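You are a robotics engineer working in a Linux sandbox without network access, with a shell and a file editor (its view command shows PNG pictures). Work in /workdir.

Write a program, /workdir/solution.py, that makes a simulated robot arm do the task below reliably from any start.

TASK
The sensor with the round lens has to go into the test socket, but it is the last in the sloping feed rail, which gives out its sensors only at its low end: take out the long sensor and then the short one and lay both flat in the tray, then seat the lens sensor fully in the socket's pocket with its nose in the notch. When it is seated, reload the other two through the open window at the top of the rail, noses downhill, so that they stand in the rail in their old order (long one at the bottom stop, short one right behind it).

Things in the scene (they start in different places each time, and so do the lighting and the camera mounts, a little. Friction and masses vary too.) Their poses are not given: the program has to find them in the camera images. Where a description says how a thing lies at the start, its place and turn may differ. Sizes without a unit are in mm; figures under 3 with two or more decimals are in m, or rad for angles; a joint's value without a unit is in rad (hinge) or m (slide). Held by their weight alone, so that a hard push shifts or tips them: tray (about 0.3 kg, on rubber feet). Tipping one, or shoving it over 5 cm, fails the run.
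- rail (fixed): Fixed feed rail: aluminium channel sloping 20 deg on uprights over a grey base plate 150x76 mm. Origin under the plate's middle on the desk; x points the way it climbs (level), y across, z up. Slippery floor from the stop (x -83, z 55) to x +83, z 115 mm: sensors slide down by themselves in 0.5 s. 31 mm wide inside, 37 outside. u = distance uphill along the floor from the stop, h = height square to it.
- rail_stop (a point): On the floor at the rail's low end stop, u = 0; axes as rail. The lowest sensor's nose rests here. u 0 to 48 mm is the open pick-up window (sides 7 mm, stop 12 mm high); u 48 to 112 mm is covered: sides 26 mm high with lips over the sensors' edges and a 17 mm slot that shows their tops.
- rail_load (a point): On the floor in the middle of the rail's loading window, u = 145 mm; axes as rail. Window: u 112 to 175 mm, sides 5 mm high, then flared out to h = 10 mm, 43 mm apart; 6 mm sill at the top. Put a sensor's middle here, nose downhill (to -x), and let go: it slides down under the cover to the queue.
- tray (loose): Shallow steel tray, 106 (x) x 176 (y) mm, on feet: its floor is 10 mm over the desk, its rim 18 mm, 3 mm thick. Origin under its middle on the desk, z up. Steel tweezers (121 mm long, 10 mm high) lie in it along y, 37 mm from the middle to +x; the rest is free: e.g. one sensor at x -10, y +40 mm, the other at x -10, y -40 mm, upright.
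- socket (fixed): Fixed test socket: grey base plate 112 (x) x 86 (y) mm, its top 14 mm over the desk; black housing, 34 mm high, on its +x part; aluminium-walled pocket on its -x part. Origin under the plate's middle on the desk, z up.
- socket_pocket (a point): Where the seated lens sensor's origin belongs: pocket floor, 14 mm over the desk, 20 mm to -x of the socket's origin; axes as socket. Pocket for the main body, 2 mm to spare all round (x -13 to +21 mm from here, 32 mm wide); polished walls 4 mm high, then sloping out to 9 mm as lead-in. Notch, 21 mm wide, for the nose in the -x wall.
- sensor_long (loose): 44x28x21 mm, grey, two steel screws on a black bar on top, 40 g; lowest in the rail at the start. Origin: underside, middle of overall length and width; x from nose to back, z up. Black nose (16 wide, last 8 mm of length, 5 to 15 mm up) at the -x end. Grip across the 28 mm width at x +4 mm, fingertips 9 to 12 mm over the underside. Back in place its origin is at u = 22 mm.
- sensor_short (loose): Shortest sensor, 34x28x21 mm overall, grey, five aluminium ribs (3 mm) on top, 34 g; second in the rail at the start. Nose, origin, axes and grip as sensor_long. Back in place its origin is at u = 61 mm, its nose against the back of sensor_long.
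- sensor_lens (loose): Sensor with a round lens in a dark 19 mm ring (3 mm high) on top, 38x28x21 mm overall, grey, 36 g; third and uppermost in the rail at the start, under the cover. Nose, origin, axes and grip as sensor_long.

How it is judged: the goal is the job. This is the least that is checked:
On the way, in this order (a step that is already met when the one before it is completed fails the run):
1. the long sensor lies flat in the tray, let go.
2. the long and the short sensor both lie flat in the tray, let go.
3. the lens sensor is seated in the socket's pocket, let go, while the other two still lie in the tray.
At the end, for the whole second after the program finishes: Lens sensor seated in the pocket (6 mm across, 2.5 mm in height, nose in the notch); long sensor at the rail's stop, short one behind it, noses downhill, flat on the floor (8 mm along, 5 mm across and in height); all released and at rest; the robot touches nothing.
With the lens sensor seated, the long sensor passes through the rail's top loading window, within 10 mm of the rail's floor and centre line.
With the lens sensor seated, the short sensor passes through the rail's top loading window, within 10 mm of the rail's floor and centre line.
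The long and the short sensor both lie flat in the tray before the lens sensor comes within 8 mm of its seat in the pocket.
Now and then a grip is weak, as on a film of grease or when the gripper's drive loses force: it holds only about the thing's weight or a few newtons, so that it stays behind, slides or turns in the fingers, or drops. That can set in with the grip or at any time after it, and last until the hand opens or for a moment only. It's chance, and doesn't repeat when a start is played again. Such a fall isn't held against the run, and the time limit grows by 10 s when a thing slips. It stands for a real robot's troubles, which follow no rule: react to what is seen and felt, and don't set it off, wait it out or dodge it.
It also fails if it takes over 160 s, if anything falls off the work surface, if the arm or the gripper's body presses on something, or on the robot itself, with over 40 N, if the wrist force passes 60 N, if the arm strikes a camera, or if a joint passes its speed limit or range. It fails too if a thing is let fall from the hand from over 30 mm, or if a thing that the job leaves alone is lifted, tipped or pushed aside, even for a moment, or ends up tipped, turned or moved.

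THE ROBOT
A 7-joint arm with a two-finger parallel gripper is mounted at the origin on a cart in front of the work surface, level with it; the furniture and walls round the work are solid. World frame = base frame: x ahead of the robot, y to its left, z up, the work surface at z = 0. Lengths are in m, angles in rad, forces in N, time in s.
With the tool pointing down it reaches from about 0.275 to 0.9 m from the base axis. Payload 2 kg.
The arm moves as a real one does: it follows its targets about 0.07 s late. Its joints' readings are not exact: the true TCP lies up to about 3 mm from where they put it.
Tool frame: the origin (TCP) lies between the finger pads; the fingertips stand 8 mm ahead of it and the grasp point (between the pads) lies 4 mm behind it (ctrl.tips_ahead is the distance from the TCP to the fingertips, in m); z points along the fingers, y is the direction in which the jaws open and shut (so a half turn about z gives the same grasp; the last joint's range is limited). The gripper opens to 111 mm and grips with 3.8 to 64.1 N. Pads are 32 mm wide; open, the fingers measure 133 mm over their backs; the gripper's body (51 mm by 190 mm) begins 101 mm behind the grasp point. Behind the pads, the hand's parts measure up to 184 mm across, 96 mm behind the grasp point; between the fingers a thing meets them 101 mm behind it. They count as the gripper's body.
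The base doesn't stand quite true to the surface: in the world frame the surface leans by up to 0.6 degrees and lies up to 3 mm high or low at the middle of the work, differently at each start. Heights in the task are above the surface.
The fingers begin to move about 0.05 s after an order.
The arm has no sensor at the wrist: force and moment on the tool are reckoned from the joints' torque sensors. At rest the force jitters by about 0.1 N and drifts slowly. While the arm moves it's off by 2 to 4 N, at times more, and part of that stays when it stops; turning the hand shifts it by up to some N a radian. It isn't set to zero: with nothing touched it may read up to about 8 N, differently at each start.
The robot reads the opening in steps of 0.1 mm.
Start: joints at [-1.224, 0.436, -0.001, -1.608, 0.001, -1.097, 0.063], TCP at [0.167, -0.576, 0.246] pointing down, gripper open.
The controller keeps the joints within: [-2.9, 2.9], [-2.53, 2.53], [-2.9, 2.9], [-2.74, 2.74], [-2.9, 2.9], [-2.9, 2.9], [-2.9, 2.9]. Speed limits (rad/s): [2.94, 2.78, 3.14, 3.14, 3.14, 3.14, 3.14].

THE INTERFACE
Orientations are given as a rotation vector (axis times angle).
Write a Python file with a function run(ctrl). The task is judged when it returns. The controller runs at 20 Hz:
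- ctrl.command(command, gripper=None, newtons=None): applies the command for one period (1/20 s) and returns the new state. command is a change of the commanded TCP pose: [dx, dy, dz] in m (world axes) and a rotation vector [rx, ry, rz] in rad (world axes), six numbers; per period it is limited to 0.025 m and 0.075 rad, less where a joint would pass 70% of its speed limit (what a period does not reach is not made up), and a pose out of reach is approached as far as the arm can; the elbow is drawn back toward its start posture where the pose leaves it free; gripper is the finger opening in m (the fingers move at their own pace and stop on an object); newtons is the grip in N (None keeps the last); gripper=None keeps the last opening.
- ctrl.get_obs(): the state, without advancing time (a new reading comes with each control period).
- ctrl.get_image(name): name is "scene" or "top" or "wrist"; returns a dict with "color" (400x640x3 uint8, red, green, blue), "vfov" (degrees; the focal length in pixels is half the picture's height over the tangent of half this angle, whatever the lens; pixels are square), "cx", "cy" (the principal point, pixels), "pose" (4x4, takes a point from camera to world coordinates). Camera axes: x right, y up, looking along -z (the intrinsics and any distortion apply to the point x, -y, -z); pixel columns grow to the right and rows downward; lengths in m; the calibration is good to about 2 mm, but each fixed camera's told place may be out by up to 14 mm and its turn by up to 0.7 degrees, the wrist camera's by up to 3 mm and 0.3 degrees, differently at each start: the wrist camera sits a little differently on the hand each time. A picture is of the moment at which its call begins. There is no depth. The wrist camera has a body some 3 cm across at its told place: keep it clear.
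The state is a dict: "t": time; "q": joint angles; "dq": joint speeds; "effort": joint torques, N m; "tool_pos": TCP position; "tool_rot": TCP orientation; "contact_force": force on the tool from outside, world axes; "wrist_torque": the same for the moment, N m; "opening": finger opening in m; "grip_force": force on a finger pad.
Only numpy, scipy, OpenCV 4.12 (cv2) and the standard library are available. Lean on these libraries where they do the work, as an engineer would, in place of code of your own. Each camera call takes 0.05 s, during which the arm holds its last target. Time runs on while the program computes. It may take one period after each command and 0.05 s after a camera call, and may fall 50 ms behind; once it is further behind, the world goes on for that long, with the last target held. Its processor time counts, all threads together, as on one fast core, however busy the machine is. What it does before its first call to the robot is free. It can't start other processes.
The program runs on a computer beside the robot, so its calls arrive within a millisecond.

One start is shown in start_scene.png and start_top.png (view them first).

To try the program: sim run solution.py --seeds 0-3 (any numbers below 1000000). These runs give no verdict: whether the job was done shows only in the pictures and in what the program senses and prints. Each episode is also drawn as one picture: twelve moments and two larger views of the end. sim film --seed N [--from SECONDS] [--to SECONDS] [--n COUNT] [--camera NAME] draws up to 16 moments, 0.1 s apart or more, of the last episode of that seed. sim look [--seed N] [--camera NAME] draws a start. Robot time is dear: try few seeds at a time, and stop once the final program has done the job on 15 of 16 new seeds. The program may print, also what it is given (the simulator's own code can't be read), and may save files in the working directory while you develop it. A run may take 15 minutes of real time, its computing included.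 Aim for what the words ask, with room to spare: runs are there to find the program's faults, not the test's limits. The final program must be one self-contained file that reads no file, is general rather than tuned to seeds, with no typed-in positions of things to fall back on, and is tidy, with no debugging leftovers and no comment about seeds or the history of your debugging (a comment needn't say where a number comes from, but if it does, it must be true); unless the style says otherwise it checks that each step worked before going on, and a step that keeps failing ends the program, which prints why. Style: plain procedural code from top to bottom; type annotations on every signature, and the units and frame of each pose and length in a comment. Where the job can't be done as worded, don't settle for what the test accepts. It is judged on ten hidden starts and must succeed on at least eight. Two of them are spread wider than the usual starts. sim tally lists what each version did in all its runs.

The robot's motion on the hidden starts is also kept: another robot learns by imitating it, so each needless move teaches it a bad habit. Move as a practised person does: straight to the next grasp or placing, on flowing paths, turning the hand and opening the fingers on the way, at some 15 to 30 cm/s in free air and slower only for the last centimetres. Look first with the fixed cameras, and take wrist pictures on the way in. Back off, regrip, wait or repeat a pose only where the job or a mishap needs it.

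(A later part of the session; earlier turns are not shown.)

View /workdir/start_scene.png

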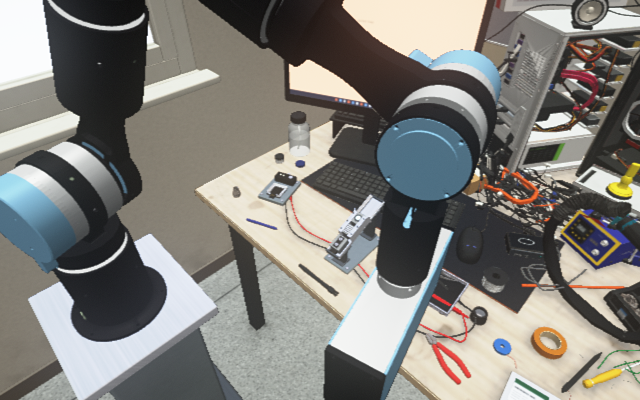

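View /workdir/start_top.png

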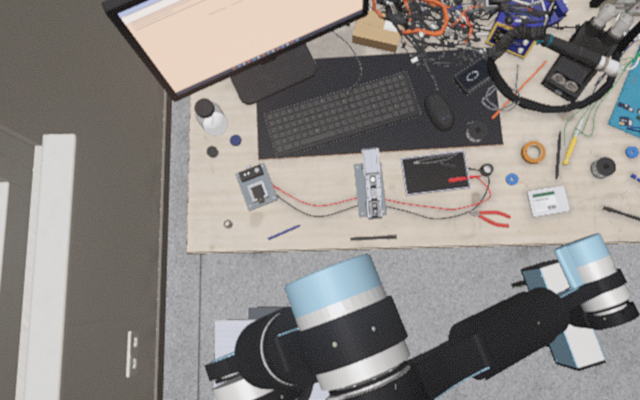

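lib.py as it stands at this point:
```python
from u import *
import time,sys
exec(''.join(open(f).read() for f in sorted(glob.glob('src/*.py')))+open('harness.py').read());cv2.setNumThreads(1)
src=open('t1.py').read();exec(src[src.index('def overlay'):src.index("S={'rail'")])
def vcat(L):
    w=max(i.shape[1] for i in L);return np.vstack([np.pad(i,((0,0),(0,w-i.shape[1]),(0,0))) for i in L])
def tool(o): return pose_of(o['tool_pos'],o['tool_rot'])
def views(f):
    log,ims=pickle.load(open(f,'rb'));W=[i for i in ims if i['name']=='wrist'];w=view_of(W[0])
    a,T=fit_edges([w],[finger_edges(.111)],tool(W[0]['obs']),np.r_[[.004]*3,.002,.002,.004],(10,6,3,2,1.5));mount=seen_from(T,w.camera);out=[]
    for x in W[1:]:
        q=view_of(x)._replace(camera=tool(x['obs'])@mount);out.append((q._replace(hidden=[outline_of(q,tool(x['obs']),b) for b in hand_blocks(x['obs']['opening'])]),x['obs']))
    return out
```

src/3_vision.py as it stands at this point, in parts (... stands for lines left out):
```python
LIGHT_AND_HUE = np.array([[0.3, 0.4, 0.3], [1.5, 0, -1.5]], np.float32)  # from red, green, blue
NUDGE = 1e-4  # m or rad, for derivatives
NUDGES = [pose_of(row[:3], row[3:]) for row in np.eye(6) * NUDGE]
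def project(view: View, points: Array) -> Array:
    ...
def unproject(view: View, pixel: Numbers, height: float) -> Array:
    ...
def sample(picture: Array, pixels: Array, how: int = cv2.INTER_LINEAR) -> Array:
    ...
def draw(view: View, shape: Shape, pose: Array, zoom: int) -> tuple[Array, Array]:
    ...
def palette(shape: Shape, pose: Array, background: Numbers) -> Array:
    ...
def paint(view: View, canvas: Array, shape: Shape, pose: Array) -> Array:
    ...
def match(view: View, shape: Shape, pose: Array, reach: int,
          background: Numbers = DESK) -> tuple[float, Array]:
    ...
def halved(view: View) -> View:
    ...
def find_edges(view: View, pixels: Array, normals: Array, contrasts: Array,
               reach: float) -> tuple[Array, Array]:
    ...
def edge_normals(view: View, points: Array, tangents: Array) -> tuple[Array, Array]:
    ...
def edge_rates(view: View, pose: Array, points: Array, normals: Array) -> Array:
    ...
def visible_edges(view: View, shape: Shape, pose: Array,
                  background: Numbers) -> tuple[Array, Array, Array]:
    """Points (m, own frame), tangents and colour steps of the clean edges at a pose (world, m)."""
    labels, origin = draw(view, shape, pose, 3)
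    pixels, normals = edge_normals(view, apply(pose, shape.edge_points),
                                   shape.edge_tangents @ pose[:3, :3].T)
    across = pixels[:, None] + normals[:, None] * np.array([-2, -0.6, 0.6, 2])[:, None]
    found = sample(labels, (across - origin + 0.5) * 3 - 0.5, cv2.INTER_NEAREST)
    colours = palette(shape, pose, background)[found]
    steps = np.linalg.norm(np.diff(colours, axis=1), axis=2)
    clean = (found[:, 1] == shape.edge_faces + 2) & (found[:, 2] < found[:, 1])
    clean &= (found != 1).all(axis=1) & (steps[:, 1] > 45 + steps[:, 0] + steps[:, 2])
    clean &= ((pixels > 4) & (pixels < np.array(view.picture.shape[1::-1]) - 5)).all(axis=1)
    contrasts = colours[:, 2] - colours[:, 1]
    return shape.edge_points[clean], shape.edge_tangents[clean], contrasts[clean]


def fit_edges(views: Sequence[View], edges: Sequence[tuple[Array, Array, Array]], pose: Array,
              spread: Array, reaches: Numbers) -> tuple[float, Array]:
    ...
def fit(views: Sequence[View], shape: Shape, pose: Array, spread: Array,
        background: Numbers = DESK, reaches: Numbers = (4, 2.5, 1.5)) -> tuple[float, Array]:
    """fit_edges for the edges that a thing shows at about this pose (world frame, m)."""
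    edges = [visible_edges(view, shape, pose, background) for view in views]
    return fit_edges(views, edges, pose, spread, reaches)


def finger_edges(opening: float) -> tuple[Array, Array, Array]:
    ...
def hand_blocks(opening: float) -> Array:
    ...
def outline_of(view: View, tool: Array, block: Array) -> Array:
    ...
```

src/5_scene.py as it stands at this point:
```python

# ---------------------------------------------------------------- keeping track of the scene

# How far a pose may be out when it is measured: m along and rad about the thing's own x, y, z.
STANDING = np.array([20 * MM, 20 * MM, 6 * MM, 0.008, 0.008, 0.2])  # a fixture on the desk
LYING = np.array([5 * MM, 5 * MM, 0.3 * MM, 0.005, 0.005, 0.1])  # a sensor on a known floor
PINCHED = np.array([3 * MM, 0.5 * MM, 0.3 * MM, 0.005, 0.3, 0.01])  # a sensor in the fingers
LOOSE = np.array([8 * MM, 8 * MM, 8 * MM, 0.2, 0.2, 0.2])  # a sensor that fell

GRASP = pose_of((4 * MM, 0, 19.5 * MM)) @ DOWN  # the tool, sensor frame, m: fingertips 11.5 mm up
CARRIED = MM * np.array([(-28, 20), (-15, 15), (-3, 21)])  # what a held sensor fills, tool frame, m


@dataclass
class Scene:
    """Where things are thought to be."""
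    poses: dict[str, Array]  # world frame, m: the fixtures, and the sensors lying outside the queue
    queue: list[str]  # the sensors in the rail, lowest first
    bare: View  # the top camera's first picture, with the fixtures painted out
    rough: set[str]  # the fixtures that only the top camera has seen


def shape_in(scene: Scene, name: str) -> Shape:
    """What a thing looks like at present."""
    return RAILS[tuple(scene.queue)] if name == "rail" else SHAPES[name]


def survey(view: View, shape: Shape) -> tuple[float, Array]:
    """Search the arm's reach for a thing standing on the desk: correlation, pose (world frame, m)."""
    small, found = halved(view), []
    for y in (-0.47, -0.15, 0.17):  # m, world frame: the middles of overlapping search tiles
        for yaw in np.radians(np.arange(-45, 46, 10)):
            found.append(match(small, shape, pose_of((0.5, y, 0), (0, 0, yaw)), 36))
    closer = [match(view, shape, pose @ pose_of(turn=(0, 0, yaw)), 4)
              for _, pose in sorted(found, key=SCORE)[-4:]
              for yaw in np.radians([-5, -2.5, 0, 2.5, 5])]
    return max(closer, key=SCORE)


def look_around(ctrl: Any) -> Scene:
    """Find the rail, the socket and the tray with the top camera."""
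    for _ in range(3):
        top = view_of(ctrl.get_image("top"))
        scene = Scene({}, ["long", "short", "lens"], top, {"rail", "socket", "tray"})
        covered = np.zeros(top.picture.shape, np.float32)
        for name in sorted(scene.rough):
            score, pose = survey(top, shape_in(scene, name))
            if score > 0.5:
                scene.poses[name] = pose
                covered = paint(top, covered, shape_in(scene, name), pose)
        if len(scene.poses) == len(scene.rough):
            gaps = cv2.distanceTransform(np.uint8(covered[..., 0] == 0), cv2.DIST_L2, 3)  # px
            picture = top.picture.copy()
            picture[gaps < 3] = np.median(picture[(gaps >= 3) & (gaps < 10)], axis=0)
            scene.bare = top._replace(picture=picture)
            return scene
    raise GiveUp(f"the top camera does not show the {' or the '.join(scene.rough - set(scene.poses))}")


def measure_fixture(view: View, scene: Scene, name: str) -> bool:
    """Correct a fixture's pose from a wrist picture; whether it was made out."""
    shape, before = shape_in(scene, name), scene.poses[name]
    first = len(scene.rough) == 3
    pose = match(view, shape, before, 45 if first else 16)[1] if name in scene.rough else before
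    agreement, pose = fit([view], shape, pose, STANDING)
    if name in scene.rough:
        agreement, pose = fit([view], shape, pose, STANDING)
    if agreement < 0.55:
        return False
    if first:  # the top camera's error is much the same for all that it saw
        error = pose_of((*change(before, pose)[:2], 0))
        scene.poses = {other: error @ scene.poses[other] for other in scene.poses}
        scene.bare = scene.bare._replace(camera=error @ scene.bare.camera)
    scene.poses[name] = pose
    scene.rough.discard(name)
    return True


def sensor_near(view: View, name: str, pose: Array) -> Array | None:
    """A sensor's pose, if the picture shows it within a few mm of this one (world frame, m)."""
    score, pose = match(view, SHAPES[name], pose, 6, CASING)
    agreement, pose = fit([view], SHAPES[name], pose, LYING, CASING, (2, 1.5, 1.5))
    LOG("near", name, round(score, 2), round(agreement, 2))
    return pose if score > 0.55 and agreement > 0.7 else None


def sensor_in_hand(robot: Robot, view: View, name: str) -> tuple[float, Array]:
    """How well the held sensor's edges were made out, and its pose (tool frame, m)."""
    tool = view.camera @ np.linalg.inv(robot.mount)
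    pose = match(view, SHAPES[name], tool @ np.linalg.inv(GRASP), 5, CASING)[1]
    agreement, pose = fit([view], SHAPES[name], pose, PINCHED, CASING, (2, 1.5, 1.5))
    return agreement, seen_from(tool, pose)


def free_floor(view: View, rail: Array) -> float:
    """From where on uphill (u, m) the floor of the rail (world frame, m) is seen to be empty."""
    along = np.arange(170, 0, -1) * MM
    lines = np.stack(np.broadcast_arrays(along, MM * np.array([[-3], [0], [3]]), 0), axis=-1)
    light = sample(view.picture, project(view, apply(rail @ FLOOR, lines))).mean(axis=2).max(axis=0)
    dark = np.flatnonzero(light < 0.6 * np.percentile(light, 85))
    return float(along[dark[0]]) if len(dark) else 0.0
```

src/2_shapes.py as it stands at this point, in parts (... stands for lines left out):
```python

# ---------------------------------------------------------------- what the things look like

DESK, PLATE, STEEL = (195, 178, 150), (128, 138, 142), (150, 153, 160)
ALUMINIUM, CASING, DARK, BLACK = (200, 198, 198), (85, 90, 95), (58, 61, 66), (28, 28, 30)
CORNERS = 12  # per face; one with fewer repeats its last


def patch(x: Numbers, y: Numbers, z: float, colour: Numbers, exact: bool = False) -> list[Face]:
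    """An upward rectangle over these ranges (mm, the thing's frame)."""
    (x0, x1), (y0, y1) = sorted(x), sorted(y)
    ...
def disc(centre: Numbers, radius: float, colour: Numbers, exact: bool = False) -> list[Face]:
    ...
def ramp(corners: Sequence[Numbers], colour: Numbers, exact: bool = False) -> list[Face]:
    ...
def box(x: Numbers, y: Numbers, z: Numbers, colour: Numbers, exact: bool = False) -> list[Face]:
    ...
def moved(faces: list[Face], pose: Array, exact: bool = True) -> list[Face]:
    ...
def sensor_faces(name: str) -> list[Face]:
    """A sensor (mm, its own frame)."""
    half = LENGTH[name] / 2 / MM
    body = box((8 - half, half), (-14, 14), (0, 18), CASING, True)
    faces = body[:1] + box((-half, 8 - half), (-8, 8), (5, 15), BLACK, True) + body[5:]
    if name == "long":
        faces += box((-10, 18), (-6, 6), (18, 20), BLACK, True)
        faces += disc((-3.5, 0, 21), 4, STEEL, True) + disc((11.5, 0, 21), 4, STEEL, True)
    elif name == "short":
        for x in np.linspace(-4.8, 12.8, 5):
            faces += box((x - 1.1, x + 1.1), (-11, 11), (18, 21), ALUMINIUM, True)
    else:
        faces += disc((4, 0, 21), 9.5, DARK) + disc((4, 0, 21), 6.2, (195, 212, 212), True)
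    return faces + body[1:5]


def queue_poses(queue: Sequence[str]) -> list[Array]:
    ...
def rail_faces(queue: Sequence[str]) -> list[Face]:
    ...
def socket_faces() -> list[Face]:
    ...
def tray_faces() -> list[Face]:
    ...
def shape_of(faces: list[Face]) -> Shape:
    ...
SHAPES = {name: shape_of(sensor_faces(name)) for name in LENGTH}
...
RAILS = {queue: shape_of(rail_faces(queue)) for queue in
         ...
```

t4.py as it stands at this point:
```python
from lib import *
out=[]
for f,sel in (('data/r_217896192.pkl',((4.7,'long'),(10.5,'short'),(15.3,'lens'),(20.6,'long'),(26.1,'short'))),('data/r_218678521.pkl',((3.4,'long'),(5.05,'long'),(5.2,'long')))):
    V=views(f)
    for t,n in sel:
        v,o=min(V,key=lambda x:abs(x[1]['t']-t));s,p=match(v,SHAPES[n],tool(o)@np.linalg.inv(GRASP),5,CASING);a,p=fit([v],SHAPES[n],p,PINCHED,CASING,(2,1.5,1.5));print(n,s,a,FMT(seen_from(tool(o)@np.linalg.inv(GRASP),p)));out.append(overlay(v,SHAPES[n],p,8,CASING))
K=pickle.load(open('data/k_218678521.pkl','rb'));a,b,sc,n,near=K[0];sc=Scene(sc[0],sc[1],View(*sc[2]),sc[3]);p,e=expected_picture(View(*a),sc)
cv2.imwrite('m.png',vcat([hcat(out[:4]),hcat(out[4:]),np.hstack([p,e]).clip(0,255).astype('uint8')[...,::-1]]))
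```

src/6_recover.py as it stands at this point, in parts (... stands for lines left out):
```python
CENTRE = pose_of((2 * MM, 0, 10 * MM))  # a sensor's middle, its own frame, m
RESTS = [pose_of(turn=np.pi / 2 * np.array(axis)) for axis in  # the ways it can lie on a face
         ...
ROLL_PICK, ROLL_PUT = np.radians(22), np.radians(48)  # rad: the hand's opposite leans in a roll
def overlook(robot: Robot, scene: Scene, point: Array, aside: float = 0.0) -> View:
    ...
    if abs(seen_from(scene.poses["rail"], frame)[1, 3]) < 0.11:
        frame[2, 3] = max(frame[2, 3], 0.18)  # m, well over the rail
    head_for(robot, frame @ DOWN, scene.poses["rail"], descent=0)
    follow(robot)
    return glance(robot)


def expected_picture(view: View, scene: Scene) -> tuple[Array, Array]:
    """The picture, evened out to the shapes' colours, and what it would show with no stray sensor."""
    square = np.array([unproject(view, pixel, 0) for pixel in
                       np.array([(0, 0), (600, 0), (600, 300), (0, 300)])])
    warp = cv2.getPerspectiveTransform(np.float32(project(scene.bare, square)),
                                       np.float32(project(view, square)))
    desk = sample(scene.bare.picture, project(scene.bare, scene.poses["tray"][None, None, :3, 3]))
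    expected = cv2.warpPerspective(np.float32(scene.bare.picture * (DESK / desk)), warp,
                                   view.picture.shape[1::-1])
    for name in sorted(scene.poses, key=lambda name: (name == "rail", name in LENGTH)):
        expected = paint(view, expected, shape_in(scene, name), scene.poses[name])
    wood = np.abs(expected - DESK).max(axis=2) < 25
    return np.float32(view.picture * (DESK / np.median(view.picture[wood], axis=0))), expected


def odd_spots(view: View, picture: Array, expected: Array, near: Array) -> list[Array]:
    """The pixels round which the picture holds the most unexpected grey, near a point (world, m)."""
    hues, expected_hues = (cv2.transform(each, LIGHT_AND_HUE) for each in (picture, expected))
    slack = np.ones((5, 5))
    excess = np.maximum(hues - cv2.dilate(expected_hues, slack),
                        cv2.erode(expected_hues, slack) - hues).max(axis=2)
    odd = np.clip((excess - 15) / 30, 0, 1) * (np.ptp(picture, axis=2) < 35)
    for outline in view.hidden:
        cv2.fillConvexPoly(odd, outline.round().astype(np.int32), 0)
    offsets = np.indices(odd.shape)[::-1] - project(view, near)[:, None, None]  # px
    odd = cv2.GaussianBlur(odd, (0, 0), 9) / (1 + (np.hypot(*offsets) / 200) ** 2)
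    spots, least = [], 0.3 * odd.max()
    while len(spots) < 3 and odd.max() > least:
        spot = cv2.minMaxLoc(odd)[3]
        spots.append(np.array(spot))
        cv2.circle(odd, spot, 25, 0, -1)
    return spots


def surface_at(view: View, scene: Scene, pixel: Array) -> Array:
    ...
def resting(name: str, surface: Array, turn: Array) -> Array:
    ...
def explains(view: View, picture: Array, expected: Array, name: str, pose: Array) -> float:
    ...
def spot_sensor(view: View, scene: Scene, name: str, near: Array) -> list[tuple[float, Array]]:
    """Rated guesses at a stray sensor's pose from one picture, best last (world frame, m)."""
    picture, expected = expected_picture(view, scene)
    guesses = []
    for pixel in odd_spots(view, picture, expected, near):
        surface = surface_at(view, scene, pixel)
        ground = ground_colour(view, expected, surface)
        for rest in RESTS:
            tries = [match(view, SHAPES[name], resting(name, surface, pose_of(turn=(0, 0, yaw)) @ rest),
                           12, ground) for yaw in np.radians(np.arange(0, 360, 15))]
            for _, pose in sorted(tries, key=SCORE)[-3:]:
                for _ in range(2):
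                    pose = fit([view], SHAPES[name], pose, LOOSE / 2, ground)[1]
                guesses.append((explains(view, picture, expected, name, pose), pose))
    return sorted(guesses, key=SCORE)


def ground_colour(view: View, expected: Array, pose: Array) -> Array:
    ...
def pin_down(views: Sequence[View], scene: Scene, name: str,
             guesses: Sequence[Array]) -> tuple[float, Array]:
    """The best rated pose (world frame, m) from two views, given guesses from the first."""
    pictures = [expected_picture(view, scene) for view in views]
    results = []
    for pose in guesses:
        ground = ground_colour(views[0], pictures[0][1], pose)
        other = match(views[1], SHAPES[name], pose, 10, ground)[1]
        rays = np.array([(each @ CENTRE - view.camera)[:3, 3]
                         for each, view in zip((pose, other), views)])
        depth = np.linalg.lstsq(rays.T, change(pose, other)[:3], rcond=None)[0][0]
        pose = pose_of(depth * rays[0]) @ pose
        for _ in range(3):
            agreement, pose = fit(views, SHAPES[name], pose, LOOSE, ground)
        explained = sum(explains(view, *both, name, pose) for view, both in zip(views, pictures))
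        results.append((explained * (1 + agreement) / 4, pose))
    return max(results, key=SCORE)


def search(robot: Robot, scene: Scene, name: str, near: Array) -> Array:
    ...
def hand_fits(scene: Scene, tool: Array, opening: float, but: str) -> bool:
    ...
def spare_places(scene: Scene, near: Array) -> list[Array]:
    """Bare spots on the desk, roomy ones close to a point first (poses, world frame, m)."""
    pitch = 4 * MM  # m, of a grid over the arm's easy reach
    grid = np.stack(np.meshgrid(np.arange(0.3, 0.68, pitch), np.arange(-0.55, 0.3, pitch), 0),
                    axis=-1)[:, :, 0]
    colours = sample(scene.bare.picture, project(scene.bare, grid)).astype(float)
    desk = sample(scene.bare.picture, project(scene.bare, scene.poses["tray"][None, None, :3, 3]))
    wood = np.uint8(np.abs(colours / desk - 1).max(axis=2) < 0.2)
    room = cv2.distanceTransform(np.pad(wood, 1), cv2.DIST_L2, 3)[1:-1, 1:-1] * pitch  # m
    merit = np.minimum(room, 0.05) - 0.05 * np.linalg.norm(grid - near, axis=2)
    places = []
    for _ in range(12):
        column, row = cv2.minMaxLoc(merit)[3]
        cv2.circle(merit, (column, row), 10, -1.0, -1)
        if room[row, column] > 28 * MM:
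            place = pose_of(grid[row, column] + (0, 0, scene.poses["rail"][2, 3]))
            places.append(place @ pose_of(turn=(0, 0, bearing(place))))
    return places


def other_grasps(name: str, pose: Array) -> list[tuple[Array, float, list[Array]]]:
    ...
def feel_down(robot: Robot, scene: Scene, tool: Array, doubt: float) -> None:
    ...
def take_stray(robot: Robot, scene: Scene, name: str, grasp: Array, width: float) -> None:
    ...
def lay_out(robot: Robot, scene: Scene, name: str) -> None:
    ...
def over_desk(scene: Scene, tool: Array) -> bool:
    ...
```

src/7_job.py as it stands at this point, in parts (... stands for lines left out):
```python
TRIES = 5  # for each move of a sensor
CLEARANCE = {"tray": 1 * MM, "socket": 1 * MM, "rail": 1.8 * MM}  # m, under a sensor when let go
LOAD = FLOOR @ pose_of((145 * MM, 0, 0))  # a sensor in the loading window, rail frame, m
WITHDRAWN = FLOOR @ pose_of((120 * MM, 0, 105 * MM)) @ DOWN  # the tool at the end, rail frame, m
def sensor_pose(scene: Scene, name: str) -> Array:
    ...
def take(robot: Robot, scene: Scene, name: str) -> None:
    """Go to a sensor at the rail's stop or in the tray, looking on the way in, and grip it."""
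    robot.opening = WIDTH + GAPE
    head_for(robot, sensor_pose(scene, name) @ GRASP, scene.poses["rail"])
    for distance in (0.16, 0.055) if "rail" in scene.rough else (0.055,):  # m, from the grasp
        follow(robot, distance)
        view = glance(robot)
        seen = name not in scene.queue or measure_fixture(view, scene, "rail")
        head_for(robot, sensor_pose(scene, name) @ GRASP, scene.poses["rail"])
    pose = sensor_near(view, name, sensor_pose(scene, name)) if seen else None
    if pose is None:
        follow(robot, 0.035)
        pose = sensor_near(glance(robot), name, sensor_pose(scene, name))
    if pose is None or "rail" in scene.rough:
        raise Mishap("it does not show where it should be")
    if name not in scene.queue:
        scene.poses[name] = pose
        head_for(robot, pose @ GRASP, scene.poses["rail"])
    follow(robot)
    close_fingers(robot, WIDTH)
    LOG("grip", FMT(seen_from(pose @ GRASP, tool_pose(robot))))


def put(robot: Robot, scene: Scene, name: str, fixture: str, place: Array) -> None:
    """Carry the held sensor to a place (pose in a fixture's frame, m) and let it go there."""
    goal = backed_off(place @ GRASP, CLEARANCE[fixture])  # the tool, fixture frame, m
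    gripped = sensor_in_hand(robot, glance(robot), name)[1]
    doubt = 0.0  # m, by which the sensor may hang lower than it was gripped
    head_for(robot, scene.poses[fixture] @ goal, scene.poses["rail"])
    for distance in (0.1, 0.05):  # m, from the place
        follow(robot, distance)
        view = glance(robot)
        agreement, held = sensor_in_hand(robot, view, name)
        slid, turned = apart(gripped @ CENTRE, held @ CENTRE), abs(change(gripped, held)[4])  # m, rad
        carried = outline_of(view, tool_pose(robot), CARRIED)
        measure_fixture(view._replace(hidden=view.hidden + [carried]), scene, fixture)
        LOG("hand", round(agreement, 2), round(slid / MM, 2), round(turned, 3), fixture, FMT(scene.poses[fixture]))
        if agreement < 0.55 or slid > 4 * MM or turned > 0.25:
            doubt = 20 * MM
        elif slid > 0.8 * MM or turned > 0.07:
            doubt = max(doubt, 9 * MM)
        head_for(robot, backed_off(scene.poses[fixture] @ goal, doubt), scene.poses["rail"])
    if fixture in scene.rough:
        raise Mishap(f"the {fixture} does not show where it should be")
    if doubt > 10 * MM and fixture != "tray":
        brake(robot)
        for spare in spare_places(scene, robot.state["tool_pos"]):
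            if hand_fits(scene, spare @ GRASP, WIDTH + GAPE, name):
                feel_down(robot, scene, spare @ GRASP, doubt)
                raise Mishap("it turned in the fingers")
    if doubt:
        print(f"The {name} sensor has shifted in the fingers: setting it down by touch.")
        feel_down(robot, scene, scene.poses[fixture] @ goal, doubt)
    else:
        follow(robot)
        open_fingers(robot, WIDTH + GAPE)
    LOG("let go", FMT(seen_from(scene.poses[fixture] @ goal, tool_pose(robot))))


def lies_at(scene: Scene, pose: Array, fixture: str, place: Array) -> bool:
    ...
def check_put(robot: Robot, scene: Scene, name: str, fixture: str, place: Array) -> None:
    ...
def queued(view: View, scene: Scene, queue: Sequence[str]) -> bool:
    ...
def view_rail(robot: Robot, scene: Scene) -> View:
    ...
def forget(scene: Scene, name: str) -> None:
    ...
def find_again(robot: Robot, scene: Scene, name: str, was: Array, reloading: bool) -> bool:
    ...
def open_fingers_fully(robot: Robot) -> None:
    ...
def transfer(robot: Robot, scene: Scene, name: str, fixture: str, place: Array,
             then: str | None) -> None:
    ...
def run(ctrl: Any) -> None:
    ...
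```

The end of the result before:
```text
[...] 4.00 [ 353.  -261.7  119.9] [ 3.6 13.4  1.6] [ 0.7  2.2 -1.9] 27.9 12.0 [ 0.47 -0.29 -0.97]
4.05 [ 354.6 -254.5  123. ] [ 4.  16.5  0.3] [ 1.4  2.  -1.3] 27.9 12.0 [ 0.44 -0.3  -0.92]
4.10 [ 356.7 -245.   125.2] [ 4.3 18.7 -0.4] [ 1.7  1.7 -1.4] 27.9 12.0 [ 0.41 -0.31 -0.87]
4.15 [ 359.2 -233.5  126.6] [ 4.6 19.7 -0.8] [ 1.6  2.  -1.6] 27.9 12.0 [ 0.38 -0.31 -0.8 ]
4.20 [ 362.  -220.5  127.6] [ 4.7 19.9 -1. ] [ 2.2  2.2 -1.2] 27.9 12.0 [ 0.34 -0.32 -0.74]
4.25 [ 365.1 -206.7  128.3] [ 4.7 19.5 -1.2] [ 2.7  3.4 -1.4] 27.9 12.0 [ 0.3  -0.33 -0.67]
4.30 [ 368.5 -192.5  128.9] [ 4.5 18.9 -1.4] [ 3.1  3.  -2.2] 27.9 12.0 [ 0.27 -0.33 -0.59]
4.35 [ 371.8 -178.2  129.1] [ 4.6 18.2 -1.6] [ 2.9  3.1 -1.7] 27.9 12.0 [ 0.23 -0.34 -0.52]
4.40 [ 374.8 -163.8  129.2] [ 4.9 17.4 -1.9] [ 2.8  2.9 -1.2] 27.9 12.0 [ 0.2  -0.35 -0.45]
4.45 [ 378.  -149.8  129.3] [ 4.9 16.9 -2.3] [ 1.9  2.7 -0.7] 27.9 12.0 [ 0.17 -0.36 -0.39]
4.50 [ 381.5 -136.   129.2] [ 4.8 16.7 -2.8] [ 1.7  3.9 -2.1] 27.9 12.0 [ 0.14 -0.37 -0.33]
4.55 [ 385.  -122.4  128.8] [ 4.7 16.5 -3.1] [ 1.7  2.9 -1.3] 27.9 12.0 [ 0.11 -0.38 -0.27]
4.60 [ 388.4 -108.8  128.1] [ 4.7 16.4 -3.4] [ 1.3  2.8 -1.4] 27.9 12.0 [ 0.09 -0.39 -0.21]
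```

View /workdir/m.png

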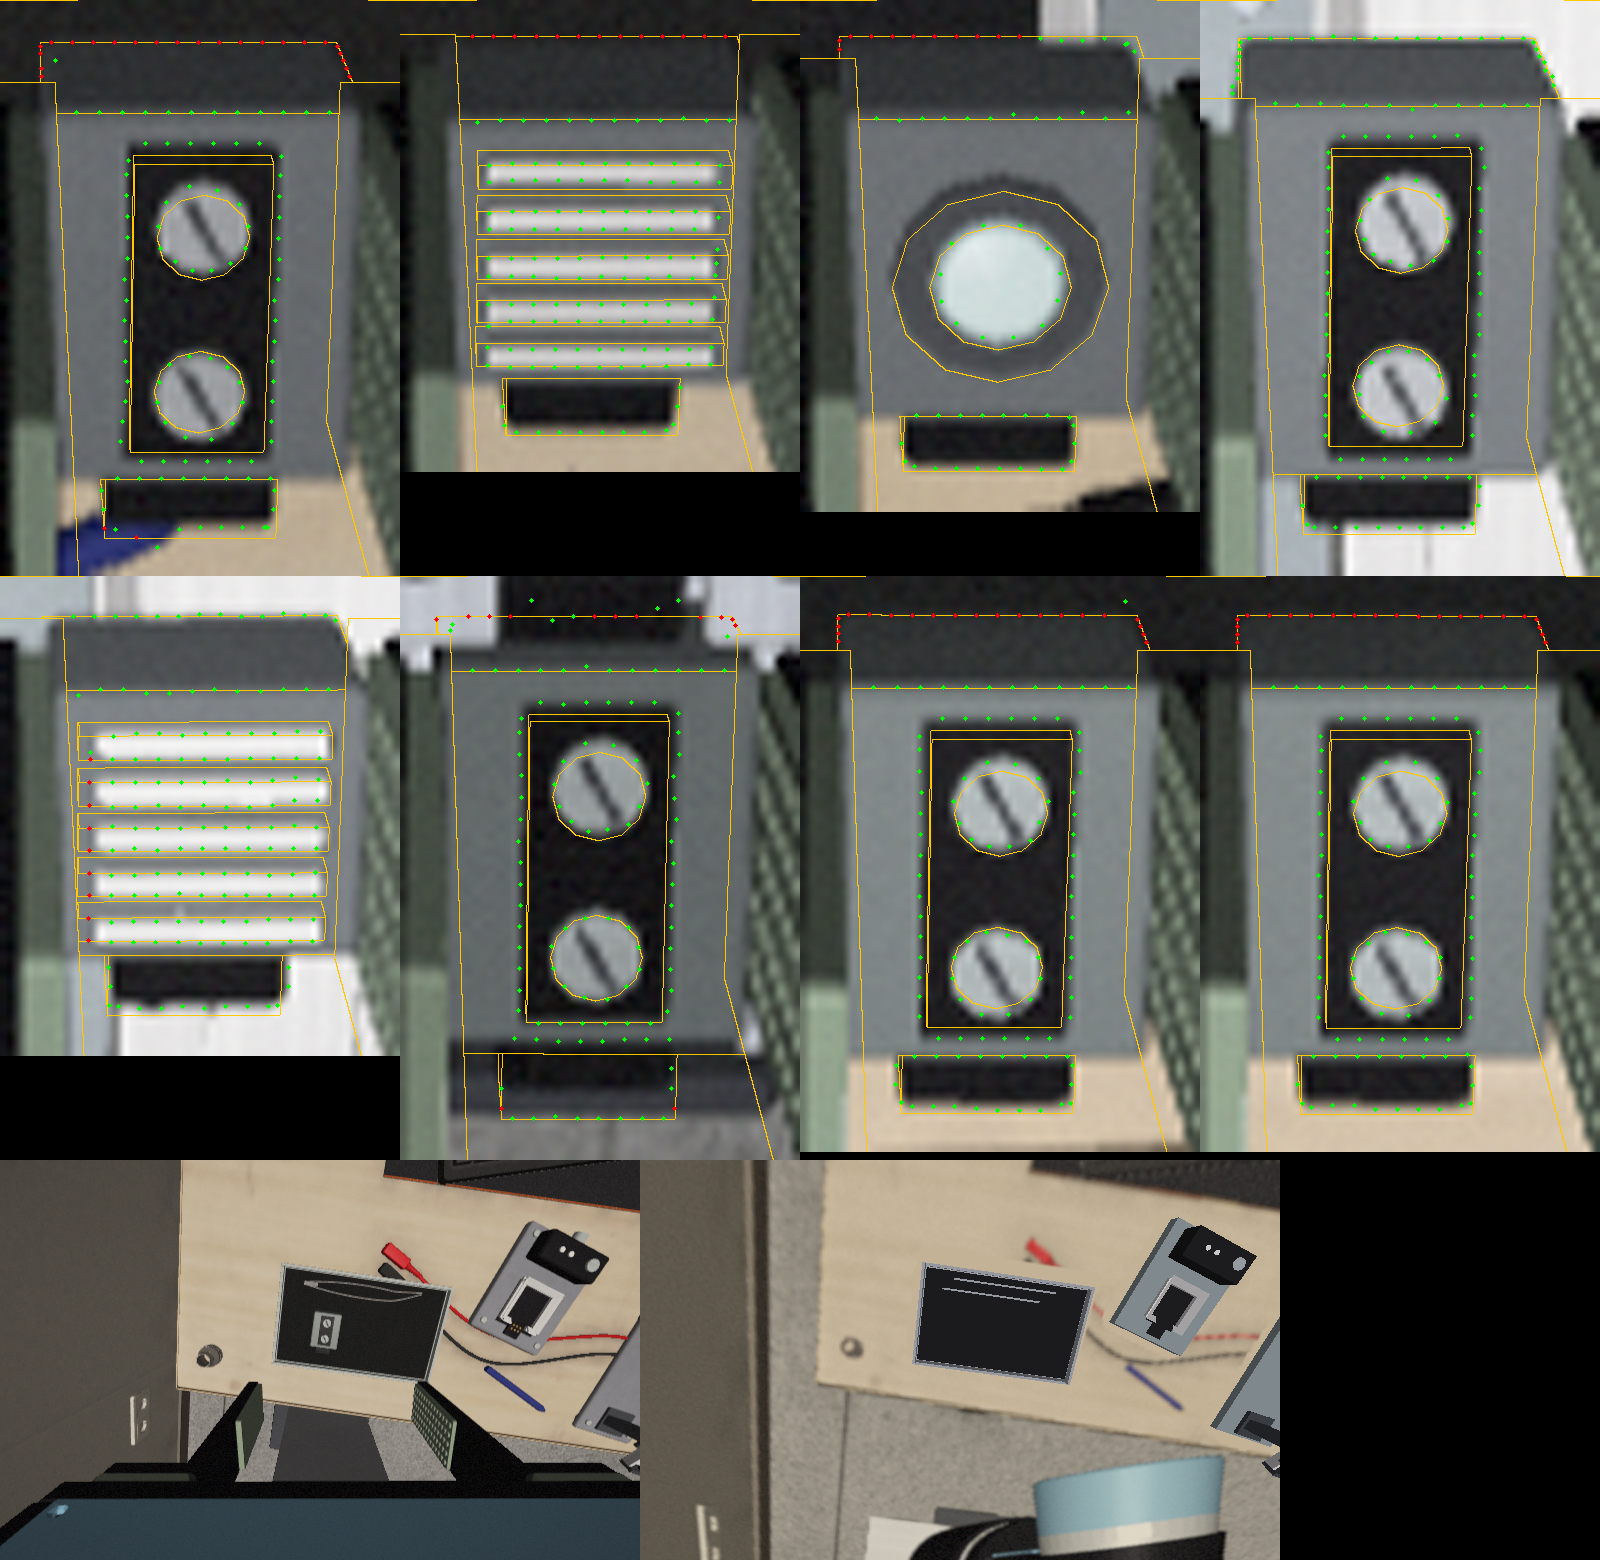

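```bash
cd /workdir; python3 - <<'E'
s=open('src/3_vision.py').read()
s=s.replace('''                  background: Numbers) -> tuple[Array, Array, Array]:
    """Points (m, own frame), tangents and colour steps of the clean edges at a pose (world, m)."""''','''                  background: Numbers | None) -> tuple[Array, Array, Array]:
    """Points (m, own frame), tangents and colour steps of the clean edges at a pose (world, m).

    Without a background colour, the thing's outline is left out.
    """''')
s=s.replace("colours = palette(shape, pose, background)[found]","colours = palette(shape, pose, DESK if background is None else background)[found]")
s=s.replace("    contrasts = colours[:, 2] - colours[:, 1]","    clean &= (found[:, 2] > 0) | (background is not None)\n    contrasts = colours[:, 2] - colours[:, 1]")
s=s.replace("background: Numbers = DESK, reaches: Numbers = (4, 2.5, 1.5)) -> tuple[float, Array]:","background: Numbers | None = DESK, reaches: Numbers = (4, 2.5, 1.5)) -> tuple[float, Array]:")
open('src/3_vision.py','w').write(s)
s=open('src/5_scene.py').read()
s=s.replace("CASING, (2, 1.5, 1.5))","None, (2, 1.5, 1.5))")
open('src/5_scene.py','w').write(s)
s=open('src/2_shapes.py').read()
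s=s.replace("box((-10, 18), (-6, 6), (18, 20)","box((-11, 19), (-7, 7), (18, 20)").replace("(-3.5, 0, 21), 4, STEEL","(-3.8, 0, 21), 4, STEEL").replace("(11.5, 0, 21)","(11.8, 0, 21)")
s=s.replace("faces += box((x - 1.1, x + 1.1), (-11, 11), (18, 21), ALUMINIUM, True)","faces += box((x - 0.9, x + 0.9), (-10, 10), (18, 21), STEEL)[:4]\n            faces += patch((x - 0.9, x + 0.9), (-10, 10), 21, ALUMINIUM, True)")
s=s.replace("6.2, (195","5.8, (195").replace("(85, 90, 95)","(95, 100, 104)")
open('src/2_shapes.py','w').write(s)
E
cat > t4.py <<'E'
from lib import *
out=[]
for f,sel in (('data/r_217896192.pkl',((4.7,'long'),(5,'long'),(10.2,'short'),(10.5,'short'),(15.1,'lens'),(15.3,'lens'),(20.3,'long'),(20.6,'long'),(25.8,'short'),(26.1,'short'))),('data/r_218678521.pkl',((3.4,'long'),(5.05,'long'),(5.2,'long')))):
    V=views(f)
    for t,n in sel:
        v,o=min(V,key=lambda x:abs(x[1]['t']-t));s,p=match(v,SHAPES[n],tool(o)@np.linalg.inv(GRASP),5,CASING);a,p=fit([v],SHAPES[n],p,PINCHED,None,(2,1.5,1.5));print(n,round(s,2),round(a,2),FMT(seen_from(tool(o)@np.linalg.inv(GRASP),p@pose_of((.004,0,.019)))));out.append(overlay(v,SHAPES[n],p,8,CASING))
cv2.imwrite('m.png',vcat([hcat(out[0:10:2]),hcat(out[10:])]))
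E
python3 t4.py
```

View /workdir/m.png

```text
long 0.81 0.99 [ 3.1  0.1 19.1] [-0.  -0.8 -0. ]
long 0.79 0.99 [ 3.1  0.  19. ] [-0.  -0.8 -0. ]
short 0.86 0.94 [ 3.  0. 19.] [-0.   0.4 -0. ]
short 0.87 0.94 [ 3.  0. 19.] [-0.   0.4 -0. ]
lens 0.86 1.0 [ 3.8  0.2 19.1] [-0.  -2.5  0. ]
lens 0.86 1.0 [ 3.5  0.1 19.2] [-0.  -3.7  0. ]
long 0.82 0.99 [ 4.8 -0.1 18.5] [ 0.  1. -0.]
long 0.83 0.99 [ 4.8 -0.1 18.4] [ 0.   1.3 -0. ]
short 0.88 0.94 [ 3.9  0.  18.9] [0.  1.8 0.1]
short 0.88 0.94 [ 4.   0.  18.9] [0.  1.7 0.1]
long 0.77 0.99 [ 2.6  0.  19.6] [ 0. -1. -0.]
long 0.78 1.0 [ 2.4  0.  19.2] [-0. -1.  0.]
long 0.78 0.99 [ 2.4 -0.  19.1] [-0. -1. -0.]
```

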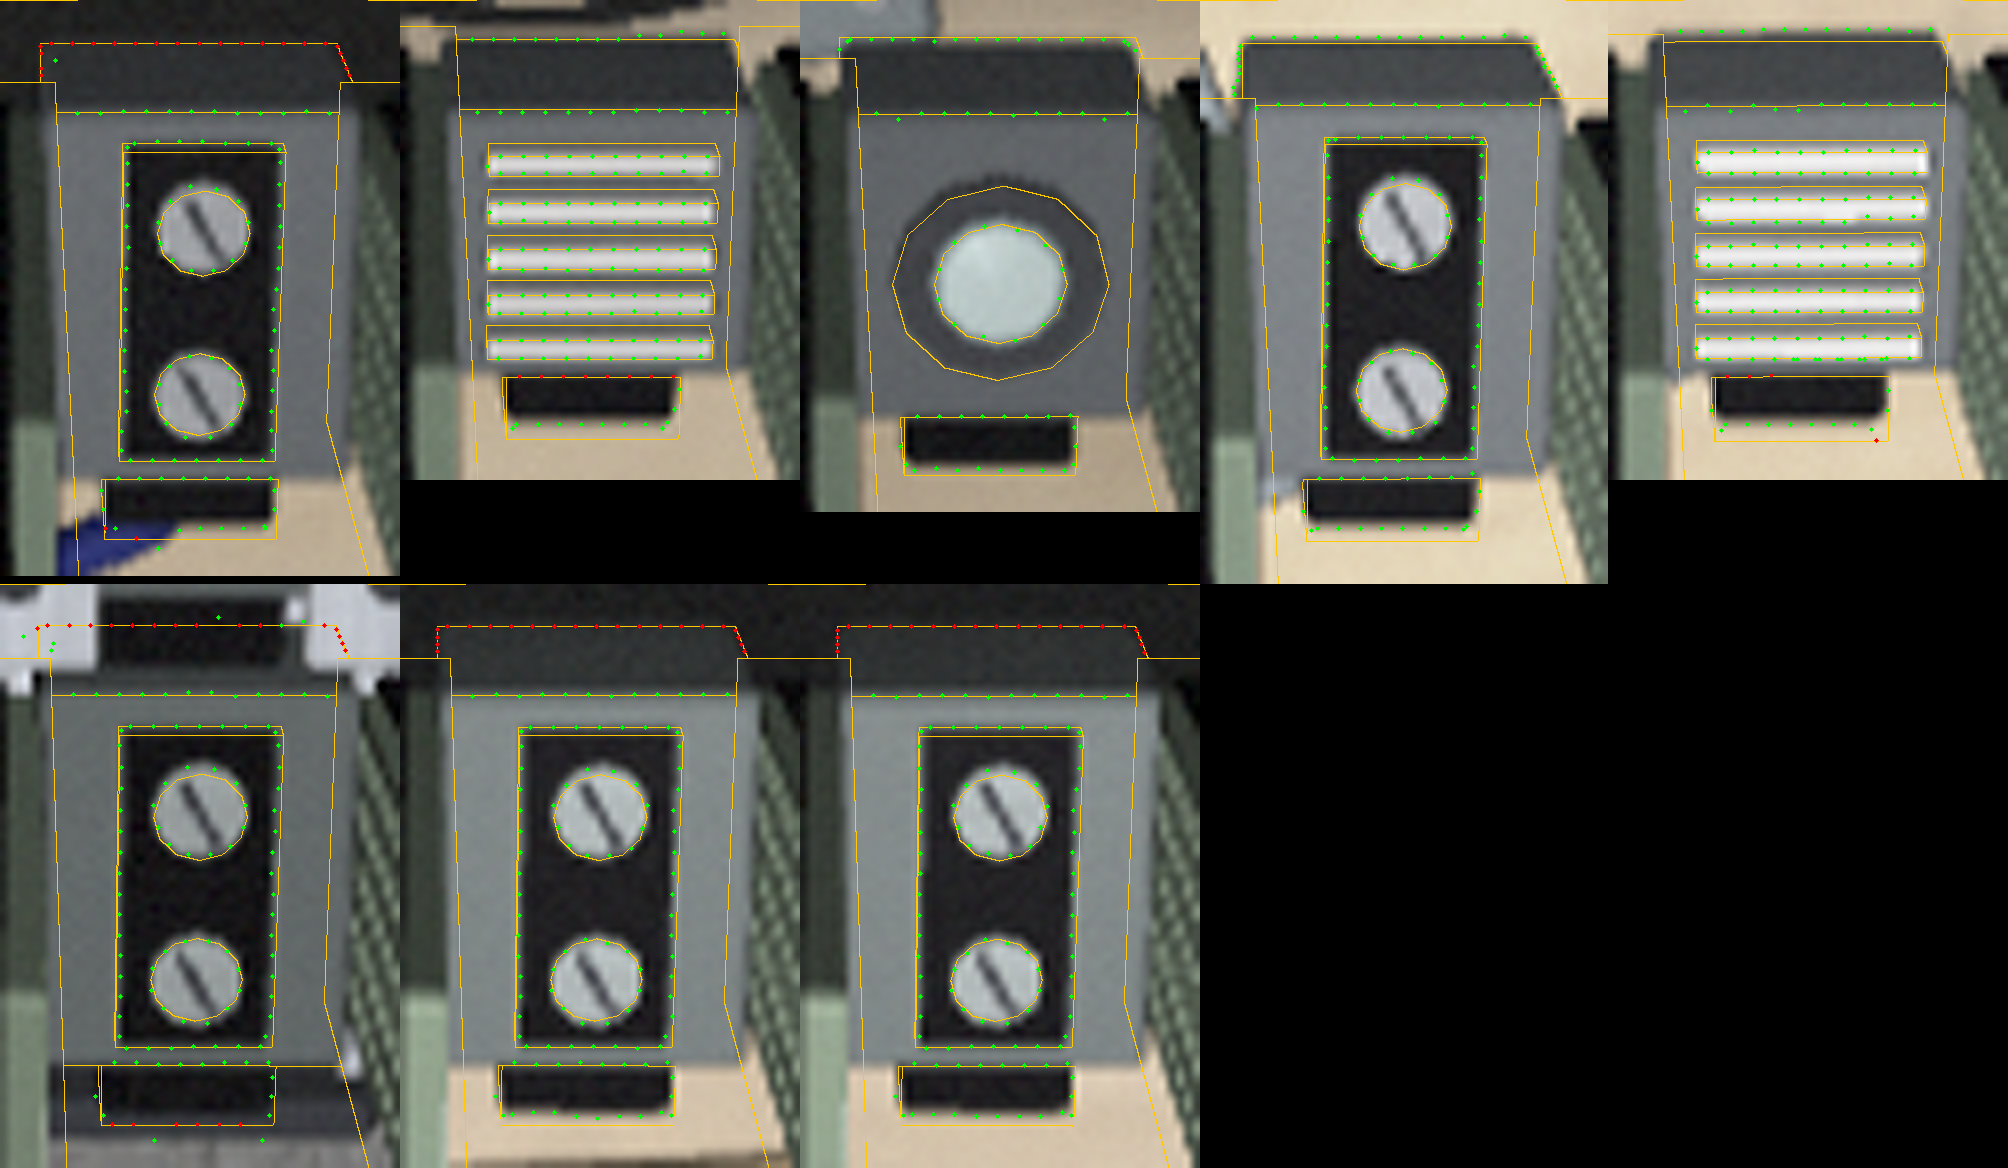

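```bash
cd /workdir; cat > ed.py <<'E'
def sub(f,*pairs):
    s=open(f).read()
    for a,b in zip(pairs[::2],pairs[1::2]):
        assert s.count(a)==1,(s.count(a),a)
        s=s.replace(a,b)
    open(f,'w').write(s)
def fn(f,name,new):
    import re
    s=open(f).read();a=s.index('def '+name+'(');m=re.search(r'\n\n\n(?=\S)',s[a:]);b=a+m.start() if m else len(s.rstrip())
    open(f,'w').write(s[:a]+new.strip('\n')+s[b:] if new else s[:a].rstrip('\n')+s[b:])
E
python3 - <<'E'
from ed import *
f='src/6_recover.py'
fn(f,'expected_picture','''
def bare_desk(scene: Scene) -> tuple[Array, Array]:
    """The desk's colour in the top picture, and the mask of where it lies bare there."""
    column, row = project(scene.bare, scene.poses["tray"][:3, 3]).astype(int)
    colour = scene.bare.picture[row, column]
    ratios = cv2.blur(scene.bare.picture, (3, 3)) / colour
    wood = (np.abs(ratios - 1).max(axis=2) < 0.2) & (np.ptp(ratios, axis=2) < 0.08)
    _, patches, sizes, _ = cv2.connectedComponentsWithStats(np.uint8(wood), connectivity=4)
    return colour, np.uint8(patches == 1 + np.argmax(sizes[1:, cv2.CC_STAT_AREA]))


def expected_picture(view: View, scene: Scene) -> tuple[Array, Array]:
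    """The picture, evened out to the shapes' colours, and what it would show with no stray sensor."""
    pixels = np.float32([(0, 0), (600, 0), (600, 300), (0, 300)])
    points = np.array([unproject(view, pixel, 0) for pixel in pixels])  # m, world frame
    warp = cv2.getPerspectiveTransform(np.float32(project(scene.bare, points)), pixels)
    colour, wood = bare_desk(scene)
    desk = cv2.fillConvexPoly(np.zeros_like(wood), cv2.convexHull(cv2.findNonZero(wood)), 1)
    desk = cv2.warpPerspective(cv2.erode(desk, np.ones((5, 5))), warp, view.picture.shape[1::-1])
    expected = cv2.warpPerspective(np.float32(scene.bare.picture * (DESK / colour)), warp,
                                   view.picture.shape[1::-1])
    expected[desk == 0] = 0
    for name in sorted(scene.poses, key=lambda name: (name == "rail", name in LENGTH)):
        expected = paint(view, expected, shape_in(scene, name), scene.poses[name])
    for outline in view.hidden:
        cv2.fillConvexPoly(expected, outline.round().astype(np.int32), (0, 0, 0))
    plain = np.abs(expected - DESK).max(axis=2) < 25
    picture = np.float32(view.picture * (DESK / np.median(view.picture[plain], axis=0)))
    return picture, np.where(expected > 0, expected, picture)  # nothing is sought off the desk
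''')
sub(f,'''    for outline in view.hidden:
        cv2.fillConvexPoly(odd, outline.round().astype(np.int32), 0)
''','',
'''    colours = sample(scene.bare.picture, project(scene.bare, grid)).astype(float)
    desk = sample(scene.bare.picture, project(scene.bare, scene.poses["tray"][None, None, :3, 3]))
    wood = np.uint8(np.abs(colours / desk - 1).max(axis=2) < 0.2)
''','''    wood = sample(bare_desk(scene)[1], project(scene.bare, grid), cv2.INTER_NEAREST)
''',
'''    follow(robot)
    return glance(robot)
''','''    follow(robot)
    view = glance(robot)
    for name in sorted(scene.rough | {"tray"}):
        if apart(frame, scene.poses[name]) < 0.28:
            measure_fixture(view, scene, name)
    return view
''',
'''        results.append((explained * (1 + agreement) / 4, pose))
''','''        lowest = apply(pose, SHAPES[name].corners)[..., 2].min()  # m, world height
        results.append((explained * (1 + agreement) / 4 * (lowest > -10 * MM), pose))
''')
sub('src/7_job.py','''slid, turned = apart(gripped @ CENTRE, held @ CENTRE), abs(change(gripped, held)[4])  # m, rad''','''slid, turned = np.abs(change(gripped @ GRASP, held @ GRASP)[[0, 4]])  # m, rad''',
'''    close_fingers(robot, WIDTH)
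''','''    close_fingers(robot, WIDTH)
    if name in scene.queue:  # the arm swings back a little as it starts up: keep off the stop
        robot.trim[:3] += robot.aims[-1][:3, 0] * MM
''')
E
cat > t5.py <<'E'
from lib import *
out=[]
for f in sys.argv[1:]:
  for a,b,sc,n,near in pickle.load(open(f,'rb')):
    sc=Scene(sc[0],sc[1],View(*sc[2]),sc[3]);a,b=View(*a),View(*b);t=time.process_time();G=spot_sensor(a,sc,n,near);t1=time.process_time()
    print(n,[round(s) for s,p in G[-8:]],FMT(G[-1][1]));s,p=pin_down([a,b],sc,n,[g[1] for g in G[-8:]]);print('   ',round(s),FMT(p),'up',p[2,:3].round(2),'low %.1f'%(apply(p,SHAPES[n].corners)[...,2].min()*1e3),round(t1-t,2),round(time.process_time()-t1,2))
    P,E=expected_picture(a,sc)
    for q in odd_spots(a,P,E,near):cv2.circle(P,tuple(q.tolist()),20,(0,255,0))
    out.append(hcat([np.hstack([P,E])[:320].clip(0,255).astype('uint8')[...,::-1],overlay(a,SHAPES[n],p,5),overlay(b,SHAPES[n],p,5)]))
cv2.imwrite('m.png',vcat(out))
E
python3 t5.py data/k_218678521.pkl
```

View /workdir/m.png

```text
long [72, 79, 120, 130, 138, 180, 186, 188] [433.3  80.3   4.4] [   0.3    3.6 -178.4]
    241 [425.6  81.3   9.9] [4.4 1.9 1.9] up [-0.03  0.08  1.  ] low 8.1 2.95 0.36
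long [80, 123, 159, 163, 202, 226, 226, 228] [427.8  80.9   4.6] [-2.4  1.   2.1]
    234 [429.6  81.5   4.7] [-0.5 -3.4  1.8] up [ 0.06 -0.01  1.  ] low 3.8 2.84 0.45
long [101, 125, 159, 170, 255, 298, 300, 317] [436.7  80.7   2.9] [  -2.2   -0.7 -178.5]
    145 [426.9  81.3   7.1] [0.7 2.  1.2] up [-0.03  0.01  1.  ] low 6.2 3.57 0.46
long [-479, -442, -395, -390, -337, -283, -253, -197] [381.2 204.8  20.3] [ 92.7  57.8 -83.1]
    0 [392.4 212.5   4.7] [ 46.3 -96.4 -77.5] up [ 0.2   0.98 -0.1 ] low -13.4 1.86 0.35
```

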